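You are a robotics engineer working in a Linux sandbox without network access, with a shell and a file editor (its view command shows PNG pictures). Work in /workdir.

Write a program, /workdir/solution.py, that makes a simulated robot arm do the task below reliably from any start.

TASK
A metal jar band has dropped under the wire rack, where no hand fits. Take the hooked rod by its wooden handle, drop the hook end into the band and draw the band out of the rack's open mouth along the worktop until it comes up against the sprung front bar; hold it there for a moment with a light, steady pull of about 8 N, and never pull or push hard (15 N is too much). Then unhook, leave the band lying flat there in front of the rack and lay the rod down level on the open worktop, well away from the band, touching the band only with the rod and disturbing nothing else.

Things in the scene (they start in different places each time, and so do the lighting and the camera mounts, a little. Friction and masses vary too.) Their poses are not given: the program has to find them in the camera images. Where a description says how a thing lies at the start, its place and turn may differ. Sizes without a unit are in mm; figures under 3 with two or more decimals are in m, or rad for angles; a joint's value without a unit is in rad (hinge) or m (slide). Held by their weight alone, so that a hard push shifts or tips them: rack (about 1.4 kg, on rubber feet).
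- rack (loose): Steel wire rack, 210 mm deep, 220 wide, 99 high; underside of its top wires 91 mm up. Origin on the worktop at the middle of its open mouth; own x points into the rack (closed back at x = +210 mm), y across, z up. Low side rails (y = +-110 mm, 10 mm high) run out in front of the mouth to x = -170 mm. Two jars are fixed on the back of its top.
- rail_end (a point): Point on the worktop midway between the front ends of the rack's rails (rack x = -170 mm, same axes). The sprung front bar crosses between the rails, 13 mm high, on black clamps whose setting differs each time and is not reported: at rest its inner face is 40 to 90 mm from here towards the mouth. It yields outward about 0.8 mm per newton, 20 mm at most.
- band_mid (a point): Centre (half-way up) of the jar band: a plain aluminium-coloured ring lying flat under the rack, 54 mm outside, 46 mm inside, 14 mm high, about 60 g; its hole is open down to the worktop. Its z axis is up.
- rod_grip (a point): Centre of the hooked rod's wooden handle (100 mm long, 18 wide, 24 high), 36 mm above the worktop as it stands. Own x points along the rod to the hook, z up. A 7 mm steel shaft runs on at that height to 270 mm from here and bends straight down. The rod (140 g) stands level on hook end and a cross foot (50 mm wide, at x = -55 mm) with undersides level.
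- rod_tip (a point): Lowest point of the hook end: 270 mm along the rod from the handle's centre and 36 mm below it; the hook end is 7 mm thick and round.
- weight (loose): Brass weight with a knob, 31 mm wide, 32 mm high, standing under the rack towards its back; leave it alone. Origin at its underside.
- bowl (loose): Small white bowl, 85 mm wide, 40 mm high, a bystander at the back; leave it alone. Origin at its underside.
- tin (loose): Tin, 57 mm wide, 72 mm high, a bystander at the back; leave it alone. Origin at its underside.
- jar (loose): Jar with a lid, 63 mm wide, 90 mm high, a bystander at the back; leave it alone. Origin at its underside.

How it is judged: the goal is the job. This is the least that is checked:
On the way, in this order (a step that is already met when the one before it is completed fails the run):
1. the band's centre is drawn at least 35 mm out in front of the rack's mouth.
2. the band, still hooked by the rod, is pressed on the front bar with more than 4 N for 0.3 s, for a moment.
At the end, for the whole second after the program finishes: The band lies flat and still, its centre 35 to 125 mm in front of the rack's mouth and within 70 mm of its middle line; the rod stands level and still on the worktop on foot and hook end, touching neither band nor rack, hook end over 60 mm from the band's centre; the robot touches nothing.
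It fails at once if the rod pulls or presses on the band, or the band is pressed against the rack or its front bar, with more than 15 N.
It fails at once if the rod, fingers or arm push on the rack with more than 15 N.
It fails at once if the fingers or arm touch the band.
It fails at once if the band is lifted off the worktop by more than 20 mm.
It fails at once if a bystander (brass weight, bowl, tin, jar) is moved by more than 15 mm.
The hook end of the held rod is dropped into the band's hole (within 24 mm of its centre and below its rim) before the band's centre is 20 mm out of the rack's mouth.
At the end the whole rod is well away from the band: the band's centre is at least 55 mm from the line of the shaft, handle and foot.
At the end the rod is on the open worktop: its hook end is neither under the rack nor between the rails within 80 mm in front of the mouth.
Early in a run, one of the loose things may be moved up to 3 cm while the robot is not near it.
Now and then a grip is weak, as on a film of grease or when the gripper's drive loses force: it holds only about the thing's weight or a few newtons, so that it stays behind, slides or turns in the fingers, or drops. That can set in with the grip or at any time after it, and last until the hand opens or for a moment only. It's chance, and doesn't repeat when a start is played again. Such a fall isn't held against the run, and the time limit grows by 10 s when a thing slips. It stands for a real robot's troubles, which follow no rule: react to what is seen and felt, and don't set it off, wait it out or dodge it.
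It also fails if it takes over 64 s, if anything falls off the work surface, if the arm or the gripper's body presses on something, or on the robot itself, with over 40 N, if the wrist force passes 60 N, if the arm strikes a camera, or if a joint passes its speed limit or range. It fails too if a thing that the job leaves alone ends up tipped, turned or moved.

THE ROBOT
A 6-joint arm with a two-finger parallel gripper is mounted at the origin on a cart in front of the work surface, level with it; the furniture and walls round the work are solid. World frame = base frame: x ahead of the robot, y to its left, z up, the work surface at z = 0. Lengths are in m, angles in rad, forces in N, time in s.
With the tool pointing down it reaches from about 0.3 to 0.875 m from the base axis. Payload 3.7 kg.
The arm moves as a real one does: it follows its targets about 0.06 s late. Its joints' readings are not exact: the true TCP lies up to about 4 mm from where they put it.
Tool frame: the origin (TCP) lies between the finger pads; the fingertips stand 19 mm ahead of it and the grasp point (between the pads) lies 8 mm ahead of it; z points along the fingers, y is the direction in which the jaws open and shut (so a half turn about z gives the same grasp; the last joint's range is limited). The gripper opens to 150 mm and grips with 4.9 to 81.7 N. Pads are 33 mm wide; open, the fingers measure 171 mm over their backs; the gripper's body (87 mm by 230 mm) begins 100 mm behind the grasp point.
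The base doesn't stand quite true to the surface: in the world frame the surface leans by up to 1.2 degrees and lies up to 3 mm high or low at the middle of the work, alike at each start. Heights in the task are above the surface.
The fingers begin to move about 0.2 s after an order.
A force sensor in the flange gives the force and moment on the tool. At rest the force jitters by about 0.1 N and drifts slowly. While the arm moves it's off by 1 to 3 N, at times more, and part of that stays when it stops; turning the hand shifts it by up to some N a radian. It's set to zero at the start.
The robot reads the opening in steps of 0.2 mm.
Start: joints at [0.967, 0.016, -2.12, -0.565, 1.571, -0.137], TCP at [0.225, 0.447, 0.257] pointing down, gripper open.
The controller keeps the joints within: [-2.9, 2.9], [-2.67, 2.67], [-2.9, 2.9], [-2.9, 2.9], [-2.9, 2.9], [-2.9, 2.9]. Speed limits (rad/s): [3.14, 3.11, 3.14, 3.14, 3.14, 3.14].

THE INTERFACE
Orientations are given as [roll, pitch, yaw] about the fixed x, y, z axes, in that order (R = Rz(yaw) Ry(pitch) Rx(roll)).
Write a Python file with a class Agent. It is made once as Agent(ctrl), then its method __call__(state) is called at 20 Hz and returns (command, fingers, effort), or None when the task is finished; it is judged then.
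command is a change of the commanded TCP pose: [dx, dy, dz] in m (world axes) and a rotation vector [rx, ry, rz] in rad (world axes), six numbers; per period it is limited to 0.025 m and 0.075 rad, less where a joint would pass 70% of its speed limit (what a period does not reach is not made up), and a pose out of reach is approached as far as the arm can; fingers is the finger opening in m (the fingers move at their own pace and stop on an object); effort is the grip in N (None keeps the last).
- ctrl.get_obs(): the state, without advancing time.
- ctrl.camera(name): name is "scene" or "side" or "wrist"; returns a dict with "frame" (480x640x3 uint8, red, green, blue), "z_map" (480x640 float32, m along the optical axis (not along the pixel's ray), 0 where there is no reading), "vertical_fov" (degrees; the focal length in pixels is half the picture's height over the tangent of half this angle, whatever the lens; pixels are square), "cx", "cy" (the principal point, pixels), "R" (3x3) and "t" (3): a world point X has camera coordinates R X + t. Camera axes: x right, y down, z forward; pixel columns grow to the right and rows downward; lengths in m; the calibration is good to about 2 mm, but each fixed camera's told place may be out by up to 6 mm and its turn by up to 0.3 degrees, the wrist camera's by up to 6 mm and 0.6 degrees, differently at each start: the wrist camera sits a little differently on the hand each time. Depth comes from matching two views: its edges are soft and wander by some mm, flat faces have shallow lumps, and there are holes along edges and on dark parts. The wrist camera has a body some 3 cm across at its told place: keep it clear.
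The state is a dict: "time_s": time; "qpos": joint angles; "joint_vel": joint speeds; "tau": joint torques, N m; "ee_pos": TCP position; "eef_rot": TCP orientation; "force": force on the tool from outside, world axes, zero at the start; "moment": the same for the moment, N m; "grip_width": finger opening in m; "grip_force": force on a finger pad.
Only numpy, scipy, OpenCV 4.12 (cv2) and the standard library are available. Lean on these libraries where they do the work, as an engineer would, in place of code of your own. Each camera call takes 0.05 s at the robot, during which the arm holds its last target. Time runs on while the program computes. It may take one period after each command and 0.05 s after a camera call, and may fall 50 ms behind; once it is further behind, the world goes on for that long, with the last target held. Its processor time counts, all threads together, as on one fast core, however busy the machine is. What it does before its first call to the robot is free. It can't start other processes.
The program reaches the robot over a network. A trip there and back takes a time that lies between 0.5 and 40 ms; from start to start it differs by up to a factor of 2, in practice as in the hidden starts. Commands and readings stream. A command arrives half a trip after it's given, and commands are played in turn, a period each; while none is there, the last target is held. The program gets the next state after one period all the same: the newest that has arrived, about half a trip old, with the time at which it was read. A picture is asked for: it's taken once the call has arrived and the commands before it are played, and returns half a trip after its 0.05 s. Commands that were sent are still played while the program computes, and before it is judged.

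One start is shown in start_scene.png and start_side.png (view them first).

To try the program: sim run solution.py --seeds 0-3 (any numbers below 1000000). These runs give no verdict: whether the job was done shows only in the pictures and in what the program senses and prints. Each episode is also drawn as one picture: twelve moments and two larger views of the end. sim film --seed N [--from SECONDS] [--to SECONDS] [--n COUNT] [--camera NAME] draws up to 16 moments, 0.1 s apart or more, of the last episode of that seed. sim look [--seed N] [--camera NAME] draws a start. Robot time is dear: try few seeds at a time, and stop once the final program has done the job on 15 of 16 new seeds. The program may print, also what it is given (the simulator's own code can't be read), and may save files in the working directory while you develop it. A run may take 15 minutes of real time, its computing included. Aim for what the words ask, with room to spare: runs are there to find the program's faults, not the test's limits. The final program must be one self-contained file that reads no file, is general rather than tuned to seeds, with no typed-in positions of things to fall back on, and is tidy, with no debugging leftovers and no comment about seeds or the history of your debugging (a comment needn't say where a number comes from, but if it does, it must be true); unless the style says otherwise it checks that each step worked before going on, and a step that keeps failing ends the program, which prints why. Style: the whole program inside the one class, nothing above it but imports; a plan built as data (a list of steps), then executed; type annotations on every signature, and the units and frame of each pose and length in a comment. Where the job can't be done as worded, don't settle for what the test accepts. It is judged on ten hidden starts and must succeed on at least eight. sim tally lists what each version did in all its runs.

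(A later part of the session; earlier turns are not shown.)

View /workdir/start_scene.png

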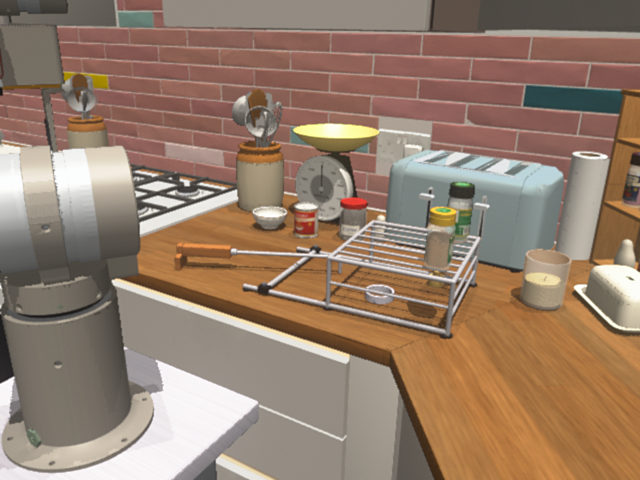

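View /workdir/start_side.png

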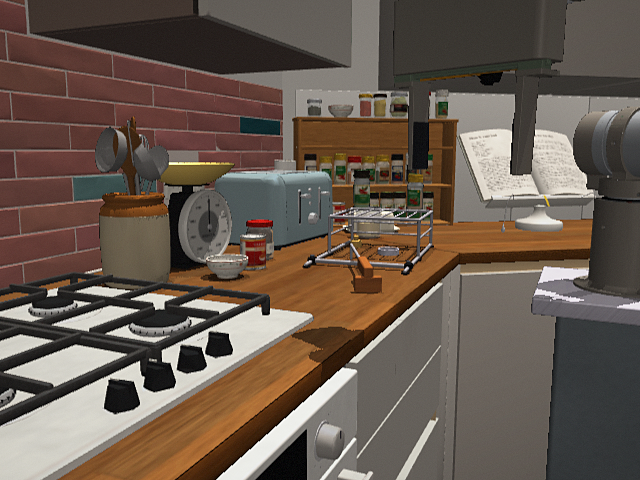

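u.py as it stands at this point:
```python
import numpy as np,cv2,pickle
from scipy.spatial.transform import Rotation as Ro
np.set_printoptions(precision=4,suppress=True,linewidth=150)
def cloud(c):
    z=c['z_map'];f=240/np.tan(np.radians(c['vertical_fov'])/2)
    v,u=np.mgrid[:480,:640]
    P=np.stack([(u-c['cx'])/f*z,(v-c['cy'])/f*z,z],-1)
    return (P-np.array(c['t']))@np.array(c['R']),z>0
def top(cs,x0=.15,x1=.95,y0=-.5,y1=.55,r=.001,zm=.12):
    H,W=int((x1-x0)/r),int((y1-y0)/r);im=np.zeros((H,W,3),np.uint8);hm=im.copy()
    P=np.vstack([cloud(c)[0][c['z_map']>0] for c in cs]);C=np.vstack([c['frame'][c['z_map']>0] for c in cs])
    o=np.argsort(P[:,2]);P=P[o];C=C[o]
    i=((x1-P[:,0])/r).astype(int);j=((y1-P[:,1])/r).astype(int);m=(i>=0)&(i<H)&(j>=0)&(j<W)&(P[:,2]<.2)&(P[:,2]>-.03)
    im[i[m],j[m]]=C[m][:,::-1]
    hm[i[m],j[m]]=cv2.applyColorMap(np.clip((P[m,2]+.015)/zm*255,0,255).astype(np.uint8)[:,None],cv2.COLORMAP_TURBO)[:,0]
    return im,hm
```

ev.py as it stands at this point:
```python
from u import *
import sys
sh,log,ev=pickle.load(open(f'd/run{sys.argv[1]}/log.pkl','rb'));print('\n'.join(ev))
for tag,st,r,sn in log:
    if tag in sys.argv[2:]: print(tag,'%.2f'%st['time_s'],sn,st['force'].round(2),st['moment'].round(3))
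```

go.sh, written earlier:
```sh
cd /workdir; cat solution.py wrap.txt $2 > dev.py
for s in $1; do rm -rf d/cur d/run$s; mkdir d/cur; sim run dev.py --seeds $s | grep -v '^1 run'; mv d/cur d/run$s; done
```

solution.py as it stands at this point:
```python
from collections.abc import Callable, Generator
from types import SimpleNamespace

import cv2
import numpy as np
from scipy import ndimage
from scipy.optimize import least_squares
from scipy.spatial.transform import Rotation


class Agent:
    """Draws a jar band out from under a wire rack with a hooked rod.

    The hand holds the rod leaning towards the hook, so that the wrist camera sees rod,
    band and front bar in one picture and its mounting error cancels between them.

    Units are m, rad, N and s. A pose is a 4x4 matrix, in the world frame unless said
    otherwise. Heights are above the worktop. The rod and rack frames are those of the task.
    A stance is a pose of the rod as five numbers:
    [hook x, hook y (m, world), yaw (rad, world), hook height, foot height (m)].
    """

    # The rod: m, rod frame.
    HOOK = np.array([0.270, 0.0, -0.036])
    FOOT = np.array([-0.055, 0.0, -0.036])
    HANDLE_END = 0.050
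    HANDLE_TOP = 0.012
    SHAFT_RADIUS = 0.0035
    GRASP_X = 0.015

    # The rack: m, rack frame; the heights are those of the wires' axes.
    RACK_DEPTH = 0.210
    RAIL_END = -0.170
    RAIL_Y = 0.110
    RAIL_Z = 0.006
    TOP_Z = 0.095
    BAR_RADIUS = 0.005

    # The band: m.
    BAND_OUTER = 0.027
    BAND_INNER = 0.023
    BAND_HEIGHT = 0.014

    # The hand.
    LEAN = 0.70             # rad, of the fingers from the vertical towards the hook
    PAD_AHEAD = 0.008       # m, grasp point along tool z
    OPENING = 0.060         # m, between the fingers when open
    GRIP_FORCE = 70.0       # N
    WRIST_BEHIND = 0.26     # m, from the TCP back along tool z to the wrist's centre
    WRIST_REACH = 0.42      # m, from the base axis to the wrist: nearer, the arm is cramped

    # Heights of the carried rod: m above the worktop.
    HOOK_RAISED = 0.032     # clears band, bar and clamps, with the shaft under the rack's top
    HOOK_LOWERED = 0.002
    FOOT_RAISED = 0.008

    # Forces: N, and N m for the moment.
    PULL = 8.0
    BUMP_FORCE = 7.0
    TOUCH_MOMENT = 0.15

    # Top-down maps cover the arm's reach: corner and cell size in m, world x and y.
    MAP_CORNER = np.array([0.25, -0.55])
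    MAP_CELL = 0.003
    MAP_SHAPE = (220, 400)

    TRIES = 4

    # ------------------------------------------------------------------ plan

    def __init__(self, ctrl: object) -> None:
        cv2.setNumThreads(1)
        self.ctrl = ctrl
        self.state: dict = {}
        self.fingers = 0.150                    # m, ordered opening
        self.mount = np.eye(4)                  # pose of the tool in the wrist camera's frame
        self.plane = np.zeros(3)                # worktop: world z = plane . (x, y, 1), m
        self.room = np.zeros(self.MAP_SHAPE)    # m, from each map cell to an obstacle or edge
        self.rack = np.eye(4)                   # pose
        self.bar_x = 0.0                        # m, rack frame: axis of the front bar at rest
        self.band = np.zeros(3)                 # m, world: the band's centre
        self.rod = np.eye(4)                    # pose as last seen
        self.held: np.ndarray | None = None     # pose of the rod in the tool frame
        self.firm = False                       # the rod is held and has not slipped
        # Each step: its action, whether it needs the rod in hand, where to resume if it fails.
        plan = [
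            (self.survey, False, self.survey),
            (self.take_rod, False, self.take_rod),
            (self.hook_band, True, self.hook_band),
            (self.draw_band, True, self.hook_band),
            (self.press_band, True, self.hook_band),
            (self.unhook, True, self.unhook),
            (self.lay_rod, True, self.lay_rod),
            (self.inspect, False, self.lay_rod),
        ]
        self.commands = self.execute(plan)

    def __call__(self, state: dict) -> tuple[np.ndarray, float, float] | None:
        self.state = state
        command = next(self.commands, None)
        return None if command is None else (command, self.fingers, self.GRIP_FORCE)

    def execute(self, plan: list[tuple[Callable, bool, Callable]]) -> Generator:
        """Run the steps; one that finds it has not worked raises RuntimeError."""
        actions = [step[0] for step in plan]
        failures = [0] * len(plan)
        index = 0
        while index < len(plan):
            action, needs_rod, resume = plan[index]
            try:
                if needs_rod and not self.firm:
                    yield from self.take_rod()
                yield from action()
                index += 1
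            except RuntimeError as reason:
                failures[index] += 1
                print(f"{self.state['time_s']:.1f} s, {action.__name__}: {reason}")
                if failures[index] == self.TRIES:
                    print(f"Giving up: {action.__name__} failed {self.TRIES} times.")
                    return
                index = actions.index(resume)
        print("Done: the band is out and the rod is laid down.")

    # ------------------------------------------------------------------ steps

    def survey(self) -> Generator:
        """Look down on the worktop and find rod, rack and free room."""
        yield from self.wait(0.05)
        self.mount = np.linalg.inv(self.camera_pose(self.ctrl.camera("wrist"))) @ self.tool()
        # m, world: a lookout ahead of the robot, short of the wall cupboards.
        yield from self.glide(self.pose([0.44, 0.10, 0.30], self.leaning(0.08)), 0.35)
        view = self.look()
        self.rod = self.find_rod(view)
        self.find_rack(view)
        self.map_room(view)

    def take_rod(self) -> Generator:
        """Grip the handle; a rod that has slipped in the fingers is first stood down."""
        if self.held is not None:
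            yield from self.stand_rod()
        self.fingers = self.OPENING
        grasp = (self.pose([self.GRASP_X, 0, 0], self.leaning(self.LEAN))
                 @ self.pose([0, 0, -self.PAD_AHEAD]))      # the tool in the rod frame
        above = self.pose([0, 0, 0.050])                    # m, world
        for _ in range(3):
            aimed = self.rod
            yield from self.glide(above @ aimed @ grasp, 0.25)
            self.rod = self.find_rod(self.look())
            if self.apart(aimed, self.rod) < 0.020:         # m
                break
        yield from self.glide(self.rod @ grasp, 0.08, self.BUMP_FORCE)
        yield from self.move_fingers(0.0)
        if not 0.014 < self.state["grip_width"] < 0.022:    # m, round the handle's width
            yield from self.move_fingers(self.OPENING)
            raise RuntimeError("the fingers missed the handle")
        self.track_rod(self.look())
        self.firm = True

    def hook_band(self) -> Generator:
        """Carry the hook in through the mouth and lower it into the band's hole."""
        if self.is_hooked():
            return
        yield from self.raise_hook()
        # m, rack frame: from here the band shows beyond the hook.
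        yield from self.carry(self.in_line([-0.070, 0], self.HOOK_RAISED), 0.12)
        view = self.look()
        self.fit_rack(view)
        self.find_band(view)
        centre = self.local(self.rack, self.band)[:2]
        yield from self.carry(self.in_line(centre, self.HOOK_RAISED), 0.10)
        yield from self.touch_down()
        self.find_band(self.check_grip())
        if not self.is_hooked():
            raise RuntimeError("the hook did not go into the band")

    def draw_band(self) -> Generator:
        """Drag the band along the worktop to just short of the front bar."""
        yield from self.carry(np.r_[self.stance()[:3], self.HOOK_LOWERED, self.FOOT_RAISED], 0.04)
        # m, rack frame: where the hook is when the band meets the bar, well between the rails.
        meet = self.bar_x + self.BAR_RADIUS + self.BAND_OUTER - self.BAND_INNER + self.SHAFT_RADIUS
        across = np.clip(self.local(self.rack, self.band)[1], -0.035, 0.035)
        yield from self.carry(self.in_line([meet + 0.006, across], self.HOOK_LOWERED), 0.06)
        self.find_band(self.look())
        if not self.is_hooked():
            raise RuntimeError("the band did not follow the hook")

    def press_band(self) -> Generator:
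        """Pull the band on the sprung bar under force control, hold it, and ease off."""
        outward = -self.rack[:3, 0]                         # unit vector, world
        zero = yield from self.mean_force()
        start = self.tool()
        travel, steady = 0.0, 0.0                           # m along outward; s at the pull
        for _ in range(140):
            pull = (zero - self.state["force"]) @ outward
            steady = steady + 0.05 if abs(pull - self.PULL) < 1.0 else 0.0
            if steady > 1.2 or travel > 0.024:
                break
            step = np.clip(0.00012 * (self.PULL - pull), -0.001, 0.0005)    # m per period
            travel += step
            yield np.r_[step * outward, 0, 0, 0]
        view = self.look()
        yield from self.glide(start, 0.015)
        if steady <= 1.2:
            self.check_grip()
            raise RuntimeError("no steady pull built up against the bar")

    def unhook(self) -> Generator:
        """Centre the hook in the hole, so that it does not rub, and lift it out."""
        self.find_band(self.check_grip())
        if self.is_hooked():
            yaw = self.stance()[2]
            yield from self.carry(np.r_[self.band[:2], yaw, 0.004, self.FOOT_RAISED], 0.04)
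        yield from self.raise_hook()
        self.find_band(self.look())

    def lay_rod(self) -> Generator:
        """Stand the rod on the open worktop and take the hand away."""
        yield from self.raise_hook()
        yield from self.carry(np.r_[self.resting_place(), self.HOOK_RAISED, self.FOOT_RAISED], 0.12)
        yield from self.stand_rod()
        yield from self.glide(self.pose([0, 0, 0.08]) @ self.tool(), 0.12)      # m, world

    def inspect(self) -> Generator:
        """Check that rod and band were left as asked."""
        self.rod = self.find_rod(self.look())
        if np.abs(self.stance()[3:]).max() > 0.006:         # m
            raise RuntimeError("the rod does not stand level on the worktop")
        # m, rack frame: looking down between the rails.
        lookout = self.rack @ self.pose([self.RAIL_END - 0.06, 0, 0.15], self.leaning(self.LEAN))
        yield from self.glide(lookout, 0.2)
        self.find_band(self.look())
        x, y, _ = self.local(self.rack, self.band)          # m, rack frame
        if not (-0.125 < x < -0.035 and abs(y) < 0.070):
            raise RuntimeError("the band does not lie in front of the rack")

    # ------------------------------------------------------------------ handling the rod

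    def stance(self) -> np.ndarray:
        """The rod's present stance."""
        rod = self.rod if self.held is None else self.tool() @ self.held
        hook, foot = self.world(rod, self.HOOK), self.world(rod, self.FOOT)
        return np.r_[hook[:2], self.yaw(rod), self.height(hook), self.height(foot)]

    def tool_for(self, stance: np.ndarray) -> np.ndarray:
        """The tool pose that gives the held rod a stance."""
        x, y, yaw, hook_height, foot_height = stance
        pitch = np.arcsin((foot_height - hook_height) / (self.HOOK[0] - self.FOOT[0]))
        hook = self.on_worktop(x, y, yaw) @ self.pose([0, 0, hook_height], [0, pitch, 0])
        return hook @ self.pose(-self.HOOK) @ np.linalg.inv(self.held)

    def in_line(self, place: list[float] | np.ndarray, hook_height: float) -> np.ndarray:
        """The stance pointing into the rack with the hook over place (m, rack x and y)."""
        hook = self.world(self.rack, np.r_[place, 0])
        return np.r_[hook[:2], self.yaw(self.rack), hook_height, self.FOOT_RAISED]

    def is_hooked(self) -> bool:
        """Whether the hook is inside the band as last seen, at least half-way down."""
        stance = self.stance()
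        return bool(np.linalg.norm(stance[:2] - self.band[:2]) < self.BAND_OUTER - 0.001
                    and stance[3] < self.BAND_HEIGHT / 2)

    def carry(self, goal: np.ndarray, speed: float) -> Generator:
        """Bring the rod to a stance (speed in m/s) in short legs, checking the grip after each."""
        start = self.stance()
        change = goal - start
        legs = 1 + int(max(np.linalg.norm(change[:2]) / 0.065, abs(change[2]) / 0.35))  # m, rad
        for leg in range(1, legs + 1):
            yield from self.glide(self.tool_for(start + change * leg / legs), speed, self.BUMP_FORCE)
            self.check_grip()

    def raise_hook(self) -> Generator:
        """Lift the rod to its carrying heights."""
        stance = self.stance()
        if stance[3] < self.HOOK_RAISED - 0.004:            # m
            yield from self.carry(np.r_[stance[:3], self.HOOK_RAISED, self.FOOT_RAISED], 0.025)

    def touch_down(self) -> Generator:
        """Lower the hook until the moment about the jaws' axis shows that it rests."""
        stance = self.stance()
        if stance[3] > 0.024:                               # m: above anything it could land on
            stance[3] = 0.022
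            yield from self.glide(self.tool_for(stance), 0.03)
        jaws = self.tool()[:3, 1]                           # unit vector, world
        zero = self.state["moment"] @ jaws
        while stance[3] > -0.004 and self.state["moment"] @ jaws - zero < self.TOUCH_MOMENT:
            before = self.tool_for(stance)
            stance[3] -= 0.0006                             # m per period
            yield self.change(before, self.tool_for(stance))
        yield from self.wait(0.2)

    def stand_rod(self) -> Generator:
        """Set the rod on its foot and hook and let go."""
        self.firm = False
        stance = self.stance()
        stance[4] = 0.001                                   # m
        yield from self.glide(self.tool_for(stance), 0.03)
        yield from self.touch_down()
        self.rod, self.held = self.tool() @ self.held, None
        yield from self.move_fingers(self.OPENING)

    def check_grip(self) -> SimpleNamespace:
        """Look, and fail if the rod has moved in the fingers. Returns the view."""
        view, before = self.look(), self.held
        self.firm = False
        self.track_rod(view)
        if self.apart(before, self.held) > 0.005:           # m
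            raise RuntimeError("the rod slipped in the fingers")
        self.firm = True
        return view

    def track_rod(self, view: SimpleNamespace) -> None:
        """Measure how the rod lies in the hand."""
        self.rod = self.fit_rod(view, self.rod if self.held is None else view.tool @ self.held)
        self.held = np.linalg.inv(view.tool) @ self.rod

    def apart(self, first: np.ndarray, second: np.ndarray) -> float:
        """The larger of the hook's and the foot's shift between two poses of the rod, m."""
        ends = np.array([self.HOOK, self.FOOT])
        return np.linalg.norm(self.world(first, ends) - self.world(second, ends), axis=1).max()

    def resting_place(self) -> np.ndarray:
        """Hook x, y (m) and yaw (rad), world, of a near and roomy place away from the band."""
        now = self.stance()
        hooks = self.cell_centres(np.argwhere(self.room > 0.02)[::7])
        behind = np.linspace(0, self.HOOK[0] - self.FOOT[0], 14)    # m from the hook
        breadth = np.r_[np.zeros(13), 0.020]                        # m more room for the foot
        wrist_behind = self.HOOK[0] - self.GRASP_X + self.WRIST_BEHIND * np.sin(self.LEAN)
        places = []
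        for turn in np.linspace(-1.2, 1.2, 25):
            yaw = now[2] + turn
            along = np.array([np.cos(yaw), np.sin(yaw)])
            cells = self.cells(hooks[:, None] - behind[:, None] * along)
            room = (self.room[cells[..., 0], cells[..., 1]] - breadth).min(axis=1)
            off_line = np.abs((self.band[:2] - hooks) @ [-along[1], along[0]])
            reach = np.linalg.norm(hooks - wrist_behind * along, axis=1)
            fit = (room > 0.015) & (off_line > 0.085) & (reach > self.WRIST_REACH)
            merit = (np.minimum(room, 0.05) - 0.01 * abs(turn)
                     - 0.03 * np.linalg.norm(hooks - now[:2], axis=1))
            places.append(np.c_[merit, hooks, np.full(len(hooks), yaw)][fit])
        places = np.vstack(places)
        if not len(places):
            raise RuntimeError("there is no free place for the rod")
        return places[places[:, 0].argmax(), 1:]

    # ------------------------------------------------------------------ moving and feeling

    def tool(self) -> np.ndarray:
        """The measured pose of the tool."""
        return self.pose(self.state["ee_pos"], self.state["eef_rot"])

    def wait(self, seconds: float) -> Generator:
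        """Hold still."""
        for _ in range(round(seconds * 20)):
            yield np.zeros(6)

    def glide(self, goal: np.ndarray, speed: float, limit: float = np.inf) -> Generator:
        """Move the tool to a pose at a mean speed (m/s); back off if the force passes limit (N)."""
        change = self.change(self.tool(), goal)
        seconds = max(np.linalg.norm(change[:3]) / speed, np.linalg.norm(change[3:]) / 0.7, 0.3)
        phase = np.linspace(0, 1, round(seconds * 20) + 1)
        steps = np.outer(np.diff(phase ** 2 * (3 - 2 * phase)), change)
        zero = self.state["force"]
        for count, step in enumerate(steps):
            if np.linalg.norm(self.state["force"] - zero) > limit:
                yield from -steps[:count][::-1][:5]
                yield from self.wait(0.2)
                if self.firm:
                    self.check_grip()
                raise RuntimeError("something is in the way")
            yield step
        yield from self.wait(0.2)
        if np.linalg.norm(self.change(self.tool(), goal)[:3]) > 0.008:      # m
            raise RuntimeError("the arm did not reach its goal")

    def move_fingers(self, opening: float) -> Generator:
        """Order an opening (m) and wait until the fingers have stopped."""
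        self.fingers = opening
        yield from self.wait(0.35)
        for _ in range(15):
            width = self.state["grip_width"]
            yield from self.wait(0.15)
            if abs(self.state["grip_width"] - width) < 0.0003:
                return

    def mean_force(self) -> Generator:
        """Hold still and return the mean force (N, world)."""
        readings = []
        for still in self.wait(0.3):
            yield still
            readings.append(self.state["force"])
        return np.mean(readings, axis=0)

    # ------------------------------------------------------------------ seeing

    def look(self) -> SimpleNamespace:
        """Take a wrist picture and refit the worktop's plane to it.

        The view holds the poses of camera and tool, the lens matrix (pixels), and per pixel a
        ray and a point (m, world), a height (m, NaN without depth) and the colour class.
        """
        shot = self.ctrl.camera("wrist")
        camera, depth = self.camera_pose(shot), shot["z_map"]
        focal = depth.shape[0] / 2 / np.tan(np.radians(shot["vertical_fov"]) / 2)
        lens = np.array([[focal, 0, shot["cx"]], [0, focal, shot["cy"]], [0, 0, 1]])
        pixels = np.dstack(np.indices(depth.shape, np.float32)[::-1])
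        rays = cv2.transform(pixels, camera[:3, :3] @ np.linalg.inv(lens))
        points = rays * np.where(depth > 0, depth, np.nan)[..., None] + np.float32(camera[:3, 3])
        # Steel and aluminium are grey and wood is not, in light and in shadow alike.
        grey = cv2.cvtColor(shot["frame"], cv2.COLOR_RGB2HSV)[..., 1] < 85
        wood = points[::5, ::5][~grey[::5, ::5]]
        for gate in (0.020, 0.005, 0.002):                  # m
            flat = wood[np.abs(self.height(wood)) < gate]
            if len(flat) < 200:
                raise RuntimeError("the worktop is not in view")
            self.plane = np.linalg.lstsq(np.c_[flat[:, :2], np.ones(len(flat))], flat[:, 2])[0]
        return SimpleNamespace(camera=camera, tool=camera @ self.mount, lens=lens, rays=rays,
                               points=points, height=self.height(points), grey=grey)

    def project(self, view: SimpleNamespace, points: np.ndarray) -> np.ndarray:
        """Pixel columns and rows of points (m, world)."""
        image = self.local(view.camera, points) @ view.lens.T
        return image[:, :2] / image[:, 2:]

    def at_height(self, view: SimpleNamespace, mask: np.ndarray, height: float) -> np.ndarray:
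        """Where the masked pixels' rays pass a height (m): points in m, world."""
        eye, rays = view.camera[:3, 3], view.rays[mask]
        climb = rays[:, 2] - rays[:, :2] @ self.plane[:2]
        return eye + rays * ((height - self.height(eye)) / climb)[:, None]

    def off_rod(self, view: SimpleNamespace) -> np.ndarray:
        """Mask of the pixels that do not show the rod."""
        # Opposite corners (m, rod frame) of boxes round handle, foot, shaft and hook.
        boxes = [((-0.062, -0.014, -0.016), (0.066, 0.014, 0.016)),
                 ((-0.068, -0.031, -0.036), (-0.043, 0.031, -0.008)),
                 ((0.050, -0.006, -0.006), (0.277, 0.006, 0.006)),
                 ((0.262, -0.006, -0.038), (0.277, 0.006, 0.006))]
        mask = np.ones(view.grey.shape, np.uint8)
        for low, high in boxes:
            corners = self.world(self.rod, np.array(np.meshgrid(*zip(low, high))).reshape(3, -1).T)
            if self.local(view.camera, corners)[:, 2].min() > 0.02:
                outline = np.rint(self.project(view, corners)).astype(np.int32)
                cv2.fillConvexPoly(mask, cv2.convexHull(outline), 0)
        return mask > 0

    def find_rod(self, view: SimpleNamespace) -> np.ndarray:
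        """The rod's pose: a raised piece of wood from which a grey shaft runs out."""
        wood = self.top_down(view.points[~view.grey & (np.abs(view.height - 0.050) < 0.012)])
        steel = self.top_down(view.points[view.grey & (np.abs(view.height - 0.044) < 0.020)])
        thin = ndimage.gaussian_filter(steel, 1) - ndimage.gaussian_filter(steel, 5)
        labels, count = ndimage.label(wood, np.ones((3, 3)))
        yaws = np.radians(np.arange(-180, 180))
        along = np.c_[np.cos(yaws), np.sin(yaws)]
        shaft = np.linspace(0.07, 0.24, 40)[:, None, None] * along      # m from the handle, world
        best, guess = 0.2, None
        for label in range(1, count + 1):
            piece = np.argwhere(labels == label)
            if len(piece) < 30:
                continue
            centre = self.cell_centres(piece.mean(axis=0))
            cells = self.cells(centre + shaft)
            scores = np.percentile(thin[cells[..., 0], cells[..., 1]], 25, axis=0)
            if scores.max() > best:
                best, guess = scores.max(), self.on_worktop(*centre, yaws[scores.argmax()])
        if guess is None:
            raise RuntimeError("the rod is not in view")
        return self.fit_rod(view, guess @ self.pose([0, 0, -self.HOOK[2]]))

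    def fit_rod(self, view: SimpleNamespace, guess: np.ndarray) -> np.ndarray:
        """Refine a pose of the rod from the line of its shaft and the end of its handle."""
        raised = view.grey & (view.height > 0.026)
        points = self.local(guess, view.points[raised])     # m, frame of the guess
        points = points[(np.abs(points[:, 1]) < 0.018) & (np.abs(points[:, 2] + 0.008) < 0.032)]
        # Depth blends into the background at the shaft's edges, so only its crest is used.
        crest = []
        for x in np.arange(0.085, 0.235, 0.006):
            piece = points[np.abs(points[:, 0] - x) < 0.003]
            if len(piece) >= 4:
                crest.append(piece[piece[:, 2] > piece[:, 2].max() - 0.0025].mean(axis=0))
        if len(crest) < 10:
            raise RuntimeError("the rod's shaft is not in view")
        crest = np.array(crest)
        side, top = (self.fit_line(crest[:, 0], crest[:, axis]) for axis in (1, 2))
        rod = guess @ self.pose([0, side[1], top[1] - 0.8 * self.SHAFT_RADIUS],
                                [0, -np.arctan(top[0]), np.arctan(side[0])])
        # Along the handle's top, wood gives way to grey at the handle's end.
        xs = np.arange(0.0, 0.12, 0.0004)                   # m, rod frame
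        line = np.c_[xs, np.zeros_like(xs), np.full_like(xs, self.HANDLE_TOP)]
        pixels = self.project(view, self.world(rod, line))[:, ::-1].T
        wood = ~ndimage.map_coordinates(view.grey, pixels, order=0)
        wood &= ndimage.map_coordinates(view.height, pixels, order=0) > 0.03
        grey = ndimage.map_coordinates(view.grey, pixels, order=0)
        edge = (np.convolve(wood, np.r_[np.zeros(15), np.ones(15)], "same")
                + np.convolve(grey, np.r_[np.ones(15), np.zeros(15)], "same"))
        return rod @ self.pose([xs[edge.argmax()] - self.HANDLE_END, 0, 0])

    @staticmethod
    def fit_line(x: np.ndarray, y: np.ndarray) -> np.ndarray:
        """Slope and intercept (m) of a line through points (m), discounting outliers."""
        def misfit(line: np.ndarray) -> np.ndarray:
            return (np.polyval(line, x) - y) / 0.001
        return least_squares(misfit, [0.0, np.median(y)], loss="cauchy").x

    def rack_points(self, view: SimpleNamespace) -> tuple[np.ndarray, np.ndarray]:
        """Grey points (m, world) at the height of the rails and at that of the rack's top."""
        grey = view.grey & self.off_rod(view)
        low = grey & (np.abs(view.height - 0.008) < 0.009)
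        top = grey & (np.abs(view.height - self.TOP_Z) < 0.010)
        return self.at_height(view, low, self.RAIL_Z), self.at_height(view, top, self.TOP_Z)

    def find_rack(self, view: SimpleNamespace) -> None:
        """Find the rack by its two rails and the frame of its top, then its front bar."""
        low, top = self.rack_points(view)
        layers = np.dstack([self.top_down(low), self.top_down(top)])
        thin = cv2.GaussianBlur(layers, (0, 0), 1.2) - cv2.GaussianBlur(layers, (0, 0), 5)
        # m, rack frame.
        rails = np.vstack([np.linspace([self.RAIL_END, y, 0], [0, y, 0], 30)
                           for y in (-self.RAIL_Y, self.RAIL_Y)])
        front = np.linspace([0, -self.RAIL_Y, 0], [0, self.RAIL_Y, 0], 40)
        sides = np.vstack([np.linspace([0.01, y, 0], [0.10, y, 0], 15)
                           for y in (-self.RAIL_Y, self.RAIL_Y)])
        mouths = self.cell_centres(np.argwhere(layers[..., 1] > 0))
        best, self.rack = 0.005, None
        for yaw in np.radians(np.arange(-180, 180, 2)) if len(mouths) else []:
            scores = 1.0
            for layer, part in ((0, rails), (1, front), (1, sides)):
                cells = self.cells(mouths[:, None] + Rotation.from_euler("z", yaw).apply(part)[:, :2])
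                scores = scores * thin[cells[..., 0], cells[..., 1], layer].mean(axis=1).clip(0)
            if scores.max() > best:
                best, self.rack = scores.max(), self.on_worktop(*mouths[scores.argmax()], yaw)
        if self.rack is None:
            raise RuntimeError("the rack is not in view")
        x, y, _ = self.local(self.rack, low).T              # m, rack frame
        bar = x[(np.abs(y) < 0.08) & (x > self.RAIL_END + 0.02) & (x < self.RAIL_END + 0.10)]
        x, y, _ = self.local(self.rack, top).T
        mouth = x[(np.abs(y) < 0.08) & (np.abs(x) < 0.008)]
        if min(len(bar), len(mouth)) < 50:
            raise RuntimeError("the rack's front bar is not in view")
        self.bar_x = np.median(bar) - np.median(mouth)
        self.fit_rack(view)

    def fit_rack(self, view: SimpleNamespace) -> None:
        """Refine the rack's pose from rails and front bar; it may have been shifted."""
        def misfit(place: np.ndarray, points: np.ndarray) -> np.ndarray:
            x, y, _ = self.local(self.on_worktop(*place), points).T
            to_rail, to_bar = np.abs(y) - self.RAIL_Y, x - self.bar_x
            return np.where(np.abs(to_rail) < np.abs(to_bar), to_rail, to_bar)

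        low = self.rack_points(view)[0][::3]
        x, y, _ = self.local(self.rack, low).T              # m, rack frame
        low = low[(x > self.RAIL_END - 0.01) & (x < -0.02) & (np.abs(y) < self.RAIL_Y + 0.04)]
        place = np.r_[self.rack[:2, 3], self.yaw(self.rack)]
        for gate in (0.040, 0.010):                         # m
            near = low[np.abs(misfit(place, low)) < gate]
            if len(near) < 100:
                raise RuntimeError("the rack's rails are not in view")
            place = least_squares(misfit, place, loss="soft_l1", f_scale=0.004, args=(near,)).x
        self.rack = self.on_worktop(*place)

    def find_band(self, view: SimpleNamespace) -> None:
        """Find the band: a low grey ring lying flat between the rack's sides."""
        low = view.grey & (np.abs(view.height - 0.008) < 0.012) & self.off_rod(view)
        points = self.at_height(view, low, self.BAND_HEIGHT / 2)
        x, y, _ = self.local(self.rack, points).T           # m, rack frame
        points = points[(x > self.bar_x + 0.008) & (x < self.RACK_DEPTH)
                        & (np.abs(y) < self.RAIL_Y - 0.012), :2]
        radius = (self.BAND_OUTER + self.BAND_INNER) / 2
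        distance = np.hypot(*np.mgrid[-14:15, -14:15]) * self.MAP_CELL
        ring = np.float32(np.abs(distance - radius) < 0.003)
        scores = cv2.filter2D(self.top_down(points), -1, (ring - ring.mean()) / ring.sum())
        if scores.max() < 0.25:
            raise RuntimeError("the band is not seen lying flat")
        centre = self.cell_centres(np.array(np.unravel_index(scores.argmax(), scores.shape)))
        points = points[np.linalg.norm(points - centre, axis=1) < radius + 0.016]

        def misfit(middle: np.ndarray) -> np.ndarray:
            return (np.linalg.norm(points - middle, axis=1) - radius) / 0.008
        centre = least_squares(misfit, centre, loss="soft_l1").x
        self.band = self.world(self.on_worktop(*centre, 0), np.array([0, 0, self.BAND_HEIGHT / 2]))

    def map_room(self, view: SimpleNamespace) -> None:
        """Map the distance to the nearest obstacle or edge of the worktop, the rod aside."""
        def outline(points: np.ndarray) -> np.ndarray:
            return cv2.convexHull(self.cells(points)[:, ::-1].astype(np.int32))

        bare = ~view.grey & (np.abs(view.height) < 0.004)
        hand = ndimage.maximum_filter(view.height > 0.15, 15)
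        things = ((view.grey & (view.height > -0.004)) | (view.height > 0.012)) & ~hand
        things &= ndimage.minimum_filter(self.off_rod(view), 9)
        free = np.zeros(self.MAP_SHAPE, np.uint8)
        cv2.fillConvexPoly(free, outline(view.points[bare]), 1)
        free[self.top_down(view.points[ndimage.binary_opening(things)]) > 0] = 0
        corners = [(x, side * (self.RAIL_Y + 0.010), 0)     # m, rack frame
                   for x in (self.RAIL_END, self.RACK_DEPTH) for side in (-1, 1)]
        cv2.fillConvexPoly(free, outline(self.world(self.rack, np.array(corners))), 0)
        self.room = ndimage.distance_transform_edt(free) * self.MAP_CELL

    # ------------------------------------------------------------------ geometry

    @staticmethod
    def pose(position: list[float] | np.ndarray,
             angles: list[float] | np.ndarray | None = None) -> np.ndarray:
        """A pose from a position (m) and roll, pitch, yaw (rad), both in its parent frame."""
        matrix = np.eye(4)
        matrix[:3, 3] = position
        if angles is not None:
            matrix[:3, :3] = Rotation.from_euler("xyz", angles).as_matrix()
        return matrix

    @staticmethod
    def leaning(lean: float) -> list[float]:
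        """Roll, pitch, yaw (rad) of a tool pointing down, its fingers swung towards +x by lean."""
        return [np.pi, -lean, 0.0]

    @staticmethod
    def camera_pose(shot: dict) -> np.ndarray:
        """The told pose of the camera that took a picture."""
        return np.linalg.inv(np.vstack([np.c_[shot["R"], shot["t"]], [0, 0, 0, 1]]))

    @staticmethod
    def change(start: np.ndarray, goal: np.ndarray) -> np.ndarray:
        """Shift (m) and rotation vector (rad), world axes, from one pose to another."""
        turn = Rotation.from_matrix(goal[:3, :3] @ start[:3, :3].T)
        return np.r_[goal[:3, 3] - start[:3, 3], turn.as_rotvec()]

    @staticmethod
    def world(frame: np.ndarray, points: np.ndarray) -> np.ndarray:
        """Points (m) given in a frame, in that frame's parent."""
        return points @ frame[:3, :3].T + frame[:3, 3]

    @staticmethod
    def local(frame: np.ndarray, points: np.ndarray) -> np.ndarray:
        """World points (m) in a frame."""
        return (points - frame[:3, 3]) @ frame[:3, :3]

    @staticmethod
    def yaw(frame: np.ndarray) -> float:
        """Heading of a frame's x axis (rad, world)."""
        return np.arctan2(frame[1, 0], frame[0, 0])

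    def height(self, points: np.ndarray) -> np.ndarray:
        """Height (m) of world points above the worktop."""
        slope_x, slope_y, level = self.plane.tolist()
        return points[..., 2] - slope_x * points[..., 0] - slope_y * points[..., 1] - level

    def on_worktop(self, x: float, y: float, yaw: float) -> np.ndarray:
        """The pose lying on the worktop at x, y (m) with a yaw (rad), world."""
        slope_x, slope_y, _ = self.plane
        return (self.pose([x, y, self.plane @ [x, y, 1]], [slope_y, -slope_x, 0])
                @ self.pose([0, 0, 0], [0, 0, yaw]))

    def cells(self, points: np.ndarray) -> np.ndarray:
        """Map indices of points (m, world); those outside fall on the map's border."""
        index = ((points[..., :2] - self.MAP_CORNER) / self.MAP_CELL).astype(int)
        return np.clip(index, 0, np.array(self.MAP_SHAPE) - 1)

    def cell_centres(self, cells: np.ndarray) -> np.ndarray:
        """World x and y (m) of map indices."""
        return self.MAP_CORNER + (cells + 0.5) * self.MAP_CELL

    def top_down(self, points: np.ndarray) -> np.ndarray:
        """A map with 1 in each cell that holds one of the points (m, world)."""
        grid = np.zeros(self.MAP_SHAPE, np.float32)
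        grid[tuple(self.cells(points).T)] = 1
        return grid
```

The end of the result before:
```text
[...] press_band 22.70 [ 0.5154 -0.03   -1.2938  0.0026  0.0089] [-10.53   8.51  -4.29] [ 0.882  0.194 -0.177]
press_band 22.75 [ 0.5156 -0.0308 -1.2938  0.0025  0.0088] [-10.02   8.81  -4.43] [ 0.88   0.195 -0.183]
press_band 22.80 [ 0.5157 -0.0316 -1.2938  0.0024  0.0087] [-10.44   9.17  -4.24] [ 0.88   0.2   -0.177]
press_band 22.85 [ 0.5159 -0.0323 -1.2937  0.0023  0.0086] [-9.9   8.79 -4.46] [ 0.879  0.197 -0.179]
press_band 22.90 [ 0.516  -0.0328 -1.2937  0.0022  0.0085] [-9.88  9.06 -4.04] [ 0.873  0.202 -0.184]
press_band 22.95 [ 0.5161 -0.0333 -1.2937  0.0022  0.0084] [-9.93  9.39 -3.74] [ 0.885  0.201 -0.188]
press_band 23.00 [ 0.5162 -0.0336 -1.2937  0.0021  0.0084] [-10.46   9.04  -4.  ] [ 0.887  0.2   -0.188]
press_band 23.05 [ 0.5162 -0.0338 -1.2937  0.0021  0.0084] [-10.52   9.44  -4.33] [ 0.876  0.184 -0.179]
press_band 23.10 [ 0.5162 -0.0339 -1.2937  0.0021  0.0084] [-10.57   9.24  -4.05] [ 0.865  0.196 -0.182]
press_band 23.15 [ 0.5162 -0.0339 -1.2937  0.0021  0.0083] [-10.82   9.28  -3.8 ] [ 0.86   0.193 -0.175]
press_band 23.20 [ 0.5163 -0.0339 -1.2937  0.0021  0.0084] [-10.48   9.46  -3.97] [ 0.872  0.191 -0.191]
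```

```bash
cd /workdir; ls d/run1; cat > t3.py <<'E'
from u import *
import solution,glob,sys
class C:
    def camera(s,n): return s.c
c=C();a=solution.Agent(c);F=sorted(glob.glob('d/run1/[0-9]*.pkl'));ims=[]
c.c=pickle.load(open(F[1],'rb'));v=a.look();a.rod=a.find_rod(v);a.find_rack(v)
for f in [F[9]]+F[-6:]:
    c.c=pickle.load(open(f,'rb'));v=a.look();a.rod=a.find_rod(v)
    if f==F[9]: a.fit_rack(v)
    a.find_band(v)
    x,y,_=a.local(a.rack,a.rack_points(v)[0]).T
    b=x[(abs(y)>.04)&(abs(y)<.085)&(abs(x+.1)<.025)]
    print(f,'bar',np.percentile(b,[1,50,99]),'ends',[np.percentile(x[(abs(y-s*.11)<.006)&(x>-.2)&(x<-.13)],1).round(4) for s in(1,-1)],'band',a.local(a.rack,a.band),'hook',a.local(a.rack,a.world(a.rod,a.HOOK)))
    im=cv2.resize(c.c['frame'][:130,190:490,::-1],None,fx=3,fy=3,interpolation=cv2.INTER_CUBIC)
    for p in a.project(v,a.world(a.rod,np.array([a.HOOK,[.27,0,0]]))): cv2.circle(im,(int((p[0]-189.5)*3),int((p[1]+.5)*3)),2,(0,0,255),-1)
    ims.append(im)
ims=ims[:1]+ims[2:]
cv2.imwrite('m.png',np.vstack([np.hstack(ims[i:i+2]) for i in(0,2,4)]))
E
python3 t3.py
```

View /workdir/m.png

```text
00.05.pkl
01.90.pkl
03.98.pkl
04.53.pkl
06.09.pkl
06.84.pkl
07.39.pkl
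07.95.pkl
08.50.pkl
09.06.pkl
09.82.pkl
10.52.pkl
11.27.pkl
13.93.pkl
14.47.pkl
15.53.pkl
16.58.pkl
17.63.pkl
21.44.pkl
23.25.pkl
log.pkl
d/run1/09.06.pkl bar [-0.11   -0.1015 -0.0928] ends [np.float64(-0.1815), np.float64(-0.1809)] band [ 0.065  -0.0039  0.007 ] hook [-0.084  -0.0064  0.0193]
d/run1/14.47.pkl bar [-0.1112 -0.1048 -0.0986] ends [np.float64(-0.1792), np.float64(-0.1786)] band [ 0.0612 -0.004   0.0082] hook [ 0.0637 -0.0052  0.0018]
d/run1/15.53.pkl bar [-0.1106 -0.1038 -0.0968] ends [np.float64(-0.1797), np.float64(-0.179)] band [ 0.0376 -0.0039  0.0079] hook [ 0.0143 -0.004   0.0033]
d/run1/16.58.pkl bar [-0.1106 -0.103  -0.0952] ends [np.float64(-0.1801), np.float64(-0.1793)] band [-0.011  -0.0042  0.0076] hook [-0.0344 -0.0045  0.002 ]
d/run1/17.63.pkl bar [-0.1109 -0.1023 -0.0935] ends [np.float64(-0.1806), np.float64(-0.1797)] band [-0.0591 -0.0038  0.0073] hook [-0.0832 -0.0039  0.0025]
d/run1/21.44.pkl bar [-0.1183 -0.1097 -0.1014] ends [np.float64(-0.1837), np.float64(-0.1827)] band [-0.0796 -0.0016  0.0072] hook [-0.1062 -0.0046  0.0024]
d/run1/23.25.pkl bar [-0.1132 -0.1047 -0.0968] ends [np.float64(-0.1835), np.float64(-0.1828)] band [-0.0736 -0.0009  0.0073] hook [-0.0838 -0.003   0.0019]
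```

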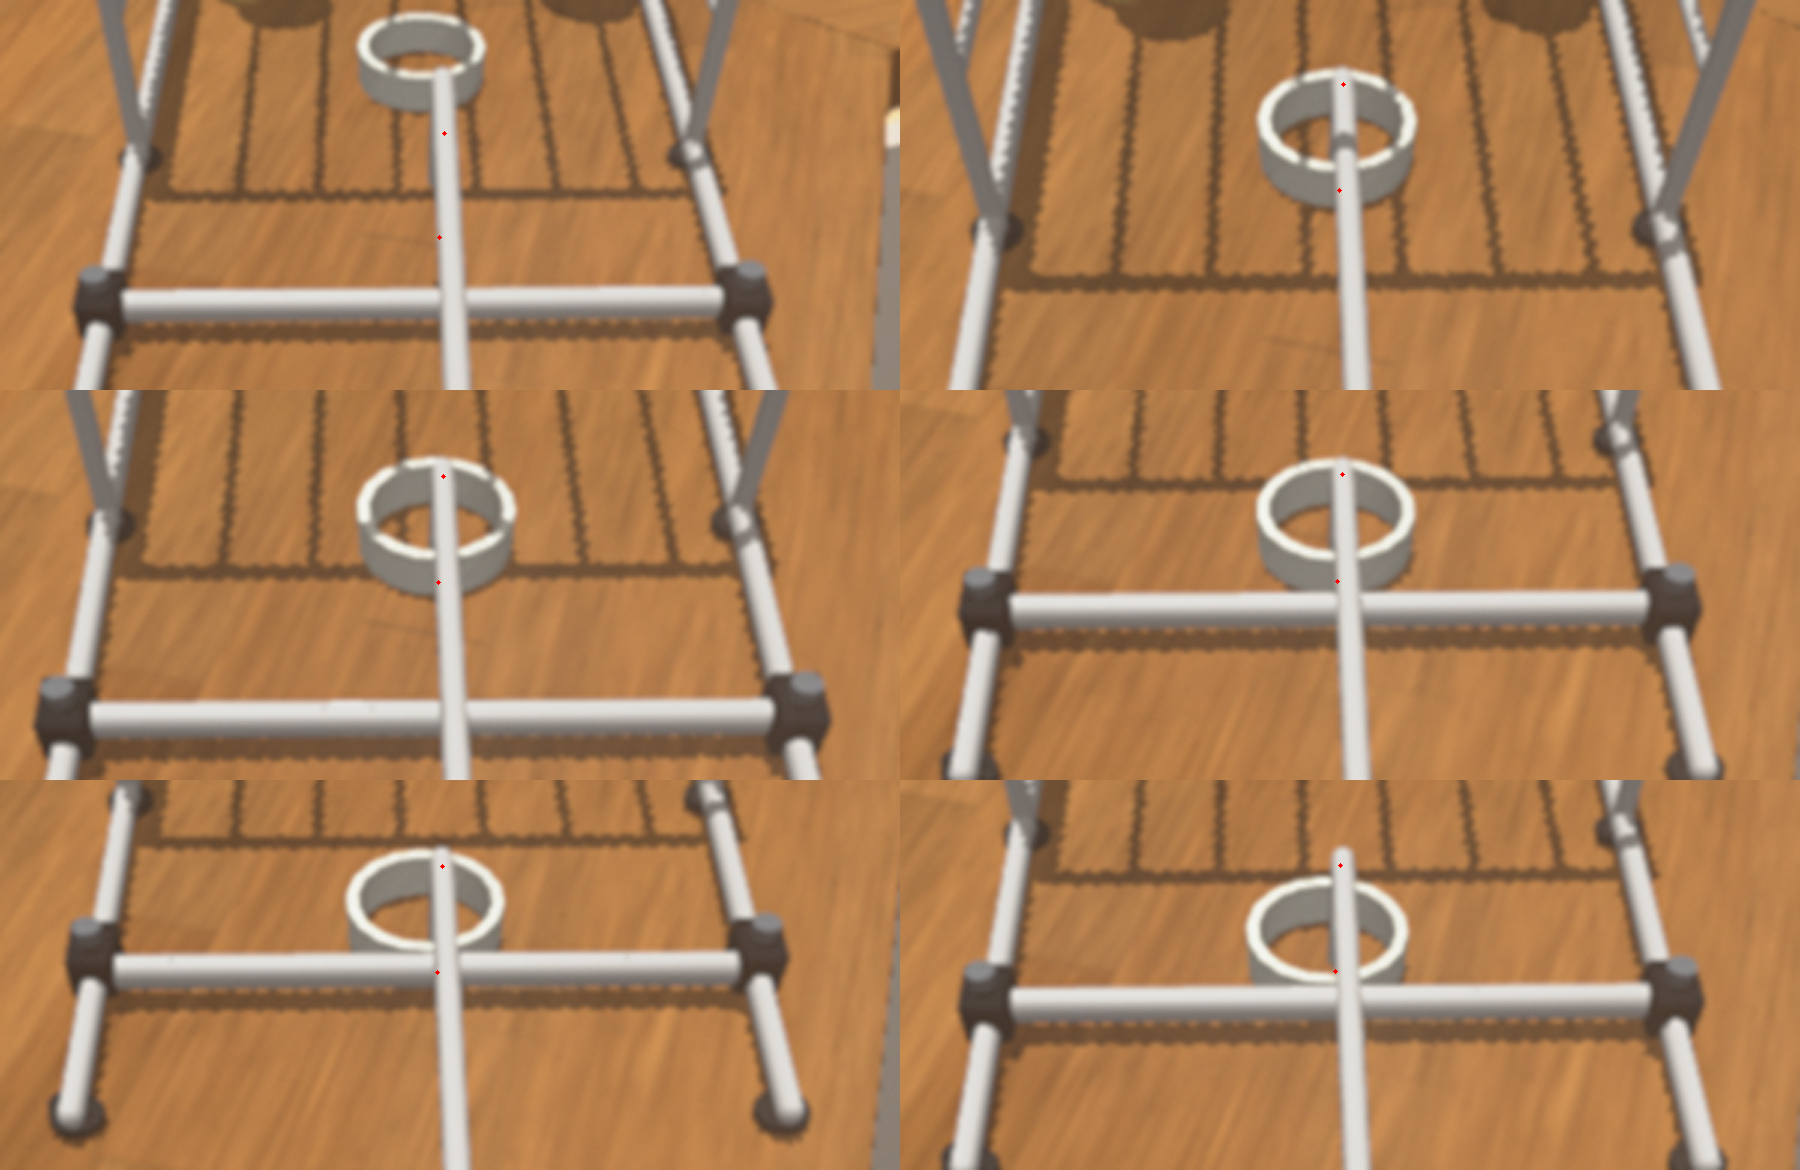

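```bash
cd /workdir; python3 - <<'E'
s=open('solution.py').read()
def rep(a,b):
    global s
    assert s.count(a)==1,a
    s=s.replace(a,b)
i=s.index("    def press_band");j=s.index("    def unhook")
s=s[:i]+'''    def press_band(self) -> Generator:
        """Pull the band on the sprung bar, hold it there, and ease off.

        The last part of the pull is measured out by the spring's yield. Chasing the force
        instead would drag along a rack whose feet hold less than the pull.
        """
        outward = -self.rack[:3, 0]                         # unit vector, world
        start = self.tool()
        try:
            zero = yield from self.meet_bar(outward)
            self.check_grip()
            pull = (yield from self.mean_pull(outward, 0.3)) - zero
            rest = np.clip((self.PULL - pull) * self.YIELD, 0, 0.004)       # m
            # The pull tends to lift hook and band; a little descent keeps them down.
            yield from self.glide(self.pose(rest * outward - [0, 0, 0.0005]) @ self.tool(), 0.005)
            pull = (yield from self.mean_pull(outward, 1.0)) - zero
        finally:
            yield from self.glide(start, 0.015)
        if abs(pull - self.PULL) > 2.5:                     # N
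            self.check_grip()
            raise RuntimeError(f"the pull was {pull:.1f} N")
        print(f"Held the band on the bar with {pull:.1f} N.")

'''+s[j:]
i=s.index("    def mean_force");j=s.index("    # ------------------------------------------------------------------ seeing")
s=s[:i]+'''    def mean_pull(self, direction: np.ndarray, seconds: float) -> Generator:
        """Hold still and return the mean reading (N) against a direction (unit vector, world)."""
        readings = []
        for still in self.wait(seconds):
            yield still
            readings.append(-self.state["force"] @ direction)
        return np.mean(readings)

    def meet_bar(self, direction: np.ndarray) -> Generator:
        """Creep along a direction (unit vector, world) until about half the pull is felt.

        The force sensor's zero wanders as the arm moves, so the reading (N) from just before
        the contact is returned as the zero.
        """
        readings = []
        for _ in range(65):
            yield np.r_[0.0004 * direction, 0, 0, 0]        # m per period
            readings.append(-self.state["force"] @ direction)
            rise = np.mean(readings[-2:]) - np.percentile(readings[-26:], 25)
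            if rise > self.PULL / 2 or readings[-1] - readings[0] > self.PULL:
                yield from self.wait(0.1)
                return np.median(readings[-22:-12] or readings[:1])
        self.check_grip()
        raise RuntimeError("the bar was not felt")

'''+s[j:]
rep("HANDLE_END = 0.050","HANDLE_END = 0.045      # where the handle's top is seen to end")
rep("meet + 0.006","meet + 0.010")
rep('''    TOUCH_MOMENT = 0.15
''','''    TOUCH_MOMENT = 0.10
    YIELD = 0.0009          # m per N: the bar's spring and a little give in rod and arm
''')
i=s.index("        zero = self.state[\"moment\"] @ jaws");j=s.index("    def stand_rod")
s=s[:i]+'''        moments = [self.state["moment"] @ jaws] * 7
        while stance[3] > -0.004 and moments[-1] - np.mean(moments[-7:-3]) < self.TOUCH_MOMENT:
            before = self.tool_for(stance)
            stance[3] -= 0.001 if stance[3] > 0.003 else 0.0004             # m per period
            yield self.change(before, self.tool_for(stance))
            moments.append(self.state["moment"] @ jaws)
        yield from self.wait(0.2)

'''+s[j:]
rep('''        self.firm = False                       # the rod is held and has not slipped
''','''        self.firm = False                       # the rod is held and has not slipped
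        self.jaws_y = 0.0                       # m, tool frame: where the camera sees the jaws meet
''')
rep("self.pose([0, 0, -self.PAD_AHEAD]))      # the tool","self.pose([0, -self.jaws_y, -self.PAD_AHEAD]))           # the tool")
rep('''        self.track_rod(self.look())
''','''        self.track_rod(self.look())
        self.jaws_y = self.held[1, 3]
''')
open('solution.py','w').write(s)
E
cat > shift.py <<'E'
from u import *
import solution,glob,sys
class C:
    def camera(s,n): return s.c
for seed in sys.argv[1:]:
  _,log,ev=pickle.load(open(f'd/run{seed}/log.pkl','rb'))
  c=C();a=solution.Agent(c);F=sorted(glob.glob(f'd/run{seed}/[0-9]*.pkl'));T=np.array([float(f.split('/')[-1][:-4]) for f in F])
  t0=[float(e.split()[0]) for e in ev if '> press' in e];t1=[float(e.split()[0]) for e in ev if '< press' in e]
  if not t0: continue
  c.c=pickle.load(open(F[1],'rb'));v=a.look();a.rod=a.find_rod(v);a.find_rack(v);R=[]
  for t in(t0[0],t1[-1]):
    c.c=pickle.load(open(F[abs(T-t).argmin()],'rb'));v=a.look();a.rod=a.find_rod(v);a.fit_rack(v);R.append(a.rack)
  Q=np.array([l[1]['qpos'] for l in log])
  print(seed,'rack shift mm',(a.local(R[0],R[1][:3,3])[:2]*1000).round(1),'deg %.2f'%np.degrees(a.yaw(R[1])-a.yaw(R[0])),'max|q|',abs(Q).max(0).round(2),'max d',sorted(float(e.split('d=')[1].split()[0]) for e in ev if 'held d=' in e)[-3:])
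E
bash go.sh "1 0 2 3"; python3 shift.py 1 0 2 3; python3 ev.py 0
```

```text
seed 1: ran (33.67 s, 0.28 s of it while the program computed)
  peaks (forces smoothed over 0.04 s; joint_speed as a share of its limit): {'wrist_N': 7.42, 'joint_speed': 0.48}
  printed:
    Held the band on the bar with 6.3 N.
    Done: the band is out and the rod is laid down.
seed 1 drawn, picture: /workdir/pics/film_10_1.png
seed 0: ran (33.42 s, 0.36 s of it while the program computed)
  peaks (forces smoothed over 0.04 s; joint_speed as a share of its limit): {'wrist_N': 15.9, 'joint_speed': 0.71}
  printed:
    3.5 s, take_rod: the arm did not reach its goal
    Held the band on the bar with 7.0 N.
    Done: the band is out and the rod is laid down.
seed 0 drawn, picture: /workdir/pics/film_11_0.png
seed 2: ran (32.92 s, 0.25 s of it while the program computed)
  peaks (forces smoothed over 0.04 s; joint_speed as a share of its limit): {'wrist_N': 11.08, 'joint_speed': 0.7}
  printed:
    3.6 s, take_rod: the arm did not reach its goal
    7.6 s, hook_band: something is in the way
    Held the band on the bar with 5.6 N.
    Done: the band is out and the rod is laid down.
seed 2 drawn, picture: /workdir/pics/film_12_2.png
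seed 3: ran (30.87 s, 0.33 s of it while the program computed)
  peaks (forces smoothed over 0.04 s; joint_speed as a share of its limit): {'wrist_N': 7.06, 'joint_speed': 0.49}
  printed:
    Held the band on the bar with 6.2 N.
    Done: the band is out and the rod is laid down.
seed 3 drawn, picture: /workdir/pics/film_13_3.png
1 rack shift mm [-1.1  0.1] deg 0.11 max|q| [0.97 0.83 2.41 1.48 1.57 2.08] max d [1.3, 1.3, 1.4]
0 rack shift mm [0.1 0.3] deg 0.04 max|q| [0.97 1.19 2.61 2.55 1.57 2.64] max d [1.3, 1.5, 1.6]
2 rack shift mm [-1.8  0.2] deg 0.11 max|q| [0.97 1.14 2.6  2.42 1.57 2.63] max d [1.5, 1.5, 1.6]
3 rack shift mm [-1.6 -0. ] deg -0.04 max|q| [0.97 0.86 2.4  1.51 1.57 2.28] max d [1.3, 1.3, 1.4]
0.00 > survey
1.90 rod [0.4533 0.2376 0.038 ] -0.4402277255922909 [-0.0005 -0.0011]
1.90 < survey [ 0.6974  0.1225 -0.4402 -0.0005 -0.0011]
1.90 > take_rod
3.52 < take_rod [ 0.6974  0.1225 -0.4402 -0.0005 -0.0011]
3.52 > take_rod
4.02 rod [0.4547 0.2206 0.0364] -0.42989257735880126 [-0.0007  0.0011]
5.62 held d=0.0 [0.1724 0.0004 0.1985] [ 0.6991  0.1077 -0.4277 -0.0003  0.0006] 69.94158983230591 0.017794
5.62 < take_rod [ 0.6991  0.1077 -0.4277 -0.0003  0.0006]
5.62 > hook_band
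6.37 held d=1.2 [0.1729 0.0001 0.1988] [ 0.6993  0.1084 -0.422   0.0312  0.0076] 69.93851065635681 0.017794
7.07 held d=1.3 [0.1734 0.0005 0.1987] [ 0.6632  0.0851 -0.7122  0.0334  0.0089] 69.93812084197998 0.017794
7.78 held d=0.6 [0.173  0.0002 0.1988] [ 0.6213  0.0587 -1.0098  0.0284  0.006 ] 69.93833184242249 0.017794
8.47 held d=0.8 [ 0.173  -0.0001  0.199 ] [ 0.5801  0.036  -1.3213  0.0309  0.0078] 69.93830680847168 0.017794
9.18 held d=1.0 [ 0.1723 -0.0001  0.1983] [ 0.5408  0.0133 -1.6267  0.0317  0.0082] 69.93812084197998 0.017794
9.18 band [0.0829 0.0214 0.007 ] hook [-0.0735 -0.0035 -0.0005] bar -0.1293
10.03 held d=1.2 [ 0.1733 -0.      0.1988] [ 0.5473 -0.0396 -1.6274  0.0334  0.0097] 69.93857145309448 0.017794
10.78 held d=0.4 [0.173  0.0002 0.1987] [ 0.5516 -0.0912 -1.6266  0.0313  0.0076] 69.93854284286499 0.017794
11.58 held d=0.7 [0.173  0.0001 0.198 ] [ 0.5573 -0.1435 -1.6253  0.0323  0.0075] 69.93827819824219 0.017794
11.58 > touch_down
13.68 < touch_down [ 0.5579 -0.143  -1.6244  0.0001  0.0078]
13.68 held d=0.8 [0.1733 0.0004 0.1985] [ 0.5576 -0.1435 -1.6259 -0.0004  0.0079] 69.93825316429138 0.017794
13.68 band [0.0864 0.0202 0.0079] hook [ 0.0822  0.0216 -0.0015] bar -0.1293
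13.68 < hook_band [ 0.5576 -0.1435 -1.6259 -0.0004  0.0079]
13.68 > draw_band
14.24 held d=1.0 [0.1724 0.0001 0.1984] [ 0.5577 -0.1429 -1.625   0.0012  0.0084] 69.93842482566833 0.017794
15.54 held d=0.6 [0.1727 0.0005 0.1984] [ 0.5604 -0.08   -1.6263  0.002   0.0079] 69.93839263916016 0.017794
16.84 held d=0.5 [0.1725 0.0004 0.1984] [ 0.5635 -0.0172 -1.6229  0.0018  0.0084] 69.93833184242249 0.017794
18.14 held d=0.7 [0.1727 0.0005 0.1985] [ 0.5661  0.0451 -1.6269  0.0022  0.0081] 69.93868589401245 0.017794
18.14 band [-0.0854  0.0198  0.0071] hook [-0.1066  0.02   -0.0003] bar -0.1293
18.14 < draw_band [ 0.5661  0.0451 -1.6269  0.0022  0.0081]
18.14 > press_band
20.60 held d=0.9 [0.1731 0.0002 0.1989] [ 0.5672  0.0617 -1.6244  0.0024  0.008 ] 69.93818521499634 0.017794
24.25 < press_band [ 0.5663  0.0453 -1.624   0.0019  0.0084]
24.25 > unhook
24.25 held d=1.2 [ 0.1722 -0.0002  0.1983] [ 0.5668  0.0463 -1.6208  0.0018  0.0085] 69.93908643722534 0.017794
24.25 band [-0.0968  0.019   0.0071] hook [-0.1078  0.0207 -0.0003] bar -0.1293
24.80 held d=1.6 [0.1727 0.0008 0.1982] [ 0.5631  0.0345 -1.6288  0.0045  0.0074] 69.9382209777832 0.017794
25.36 held d=1.5 [ 0.1729 -0.0002  0.1988] [ 0.5649  0.0351 -1.621   0.0319  0.0092] 69.93860363960266 0.017794
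25.36 band [-0.0969  0.0183  0.0068] hook [-0.0966  0.0194 -0.0003] bar -0.1293
25.36 < unhook [ 0.5649  0.0351 -1.621   0.0319  0.0092]
25.36 > lay_rod
26.01 held d=0.3 [ 0.1731 -0.      0.1989] [ 0.5144  0.0386 -1.6457  0.0324  0.0091] 69.9383819103241 0.017794
26.61 held d=1.0 [0.1728 0.0004 0.1984] [ 0.465   0.0427 -1.6754  0.0315  0.008 ] 69.938485622406 0.017794
27.22 held d=1.2 [ 0.1724 -0.0002  0.1984] [ 0.416   0.0456 -1.6908  0.0313  0.0083] 69.93863582611084 0.017794
27.82 held d=1.1 [0.173  0.0002 0.1987] [ 0.3648  0.0484 -1.7243  0.032   0.008 ] 69.93795275688171 0.017794
27.82 > stand_rod
28.37 > touch_down
29.12 < touch_down [ 0.3669  0.0483 -1.7244  0.0212  0.0007]
29.92 < stand_rod [ 0.3669  0.0483 -1.7244  0.0212  0.0007]
30.77 < lay_rod [ 0.3669  0.0483 -1.7244  0.0212  0.0007]
30.77 > inspect
30.77 rod [0.4088 0.3163 0.0366] -1.7278495396511957 [-0.001   0.0021]
32.02 band [-0.0997  0.0195  0.0075] hook [-0.1005 -0.1794  0.    ] bar -0.1293
32.02 < inspect [ 0.3667  0.0497 -1.7278 -0.0004  0.0027]
```

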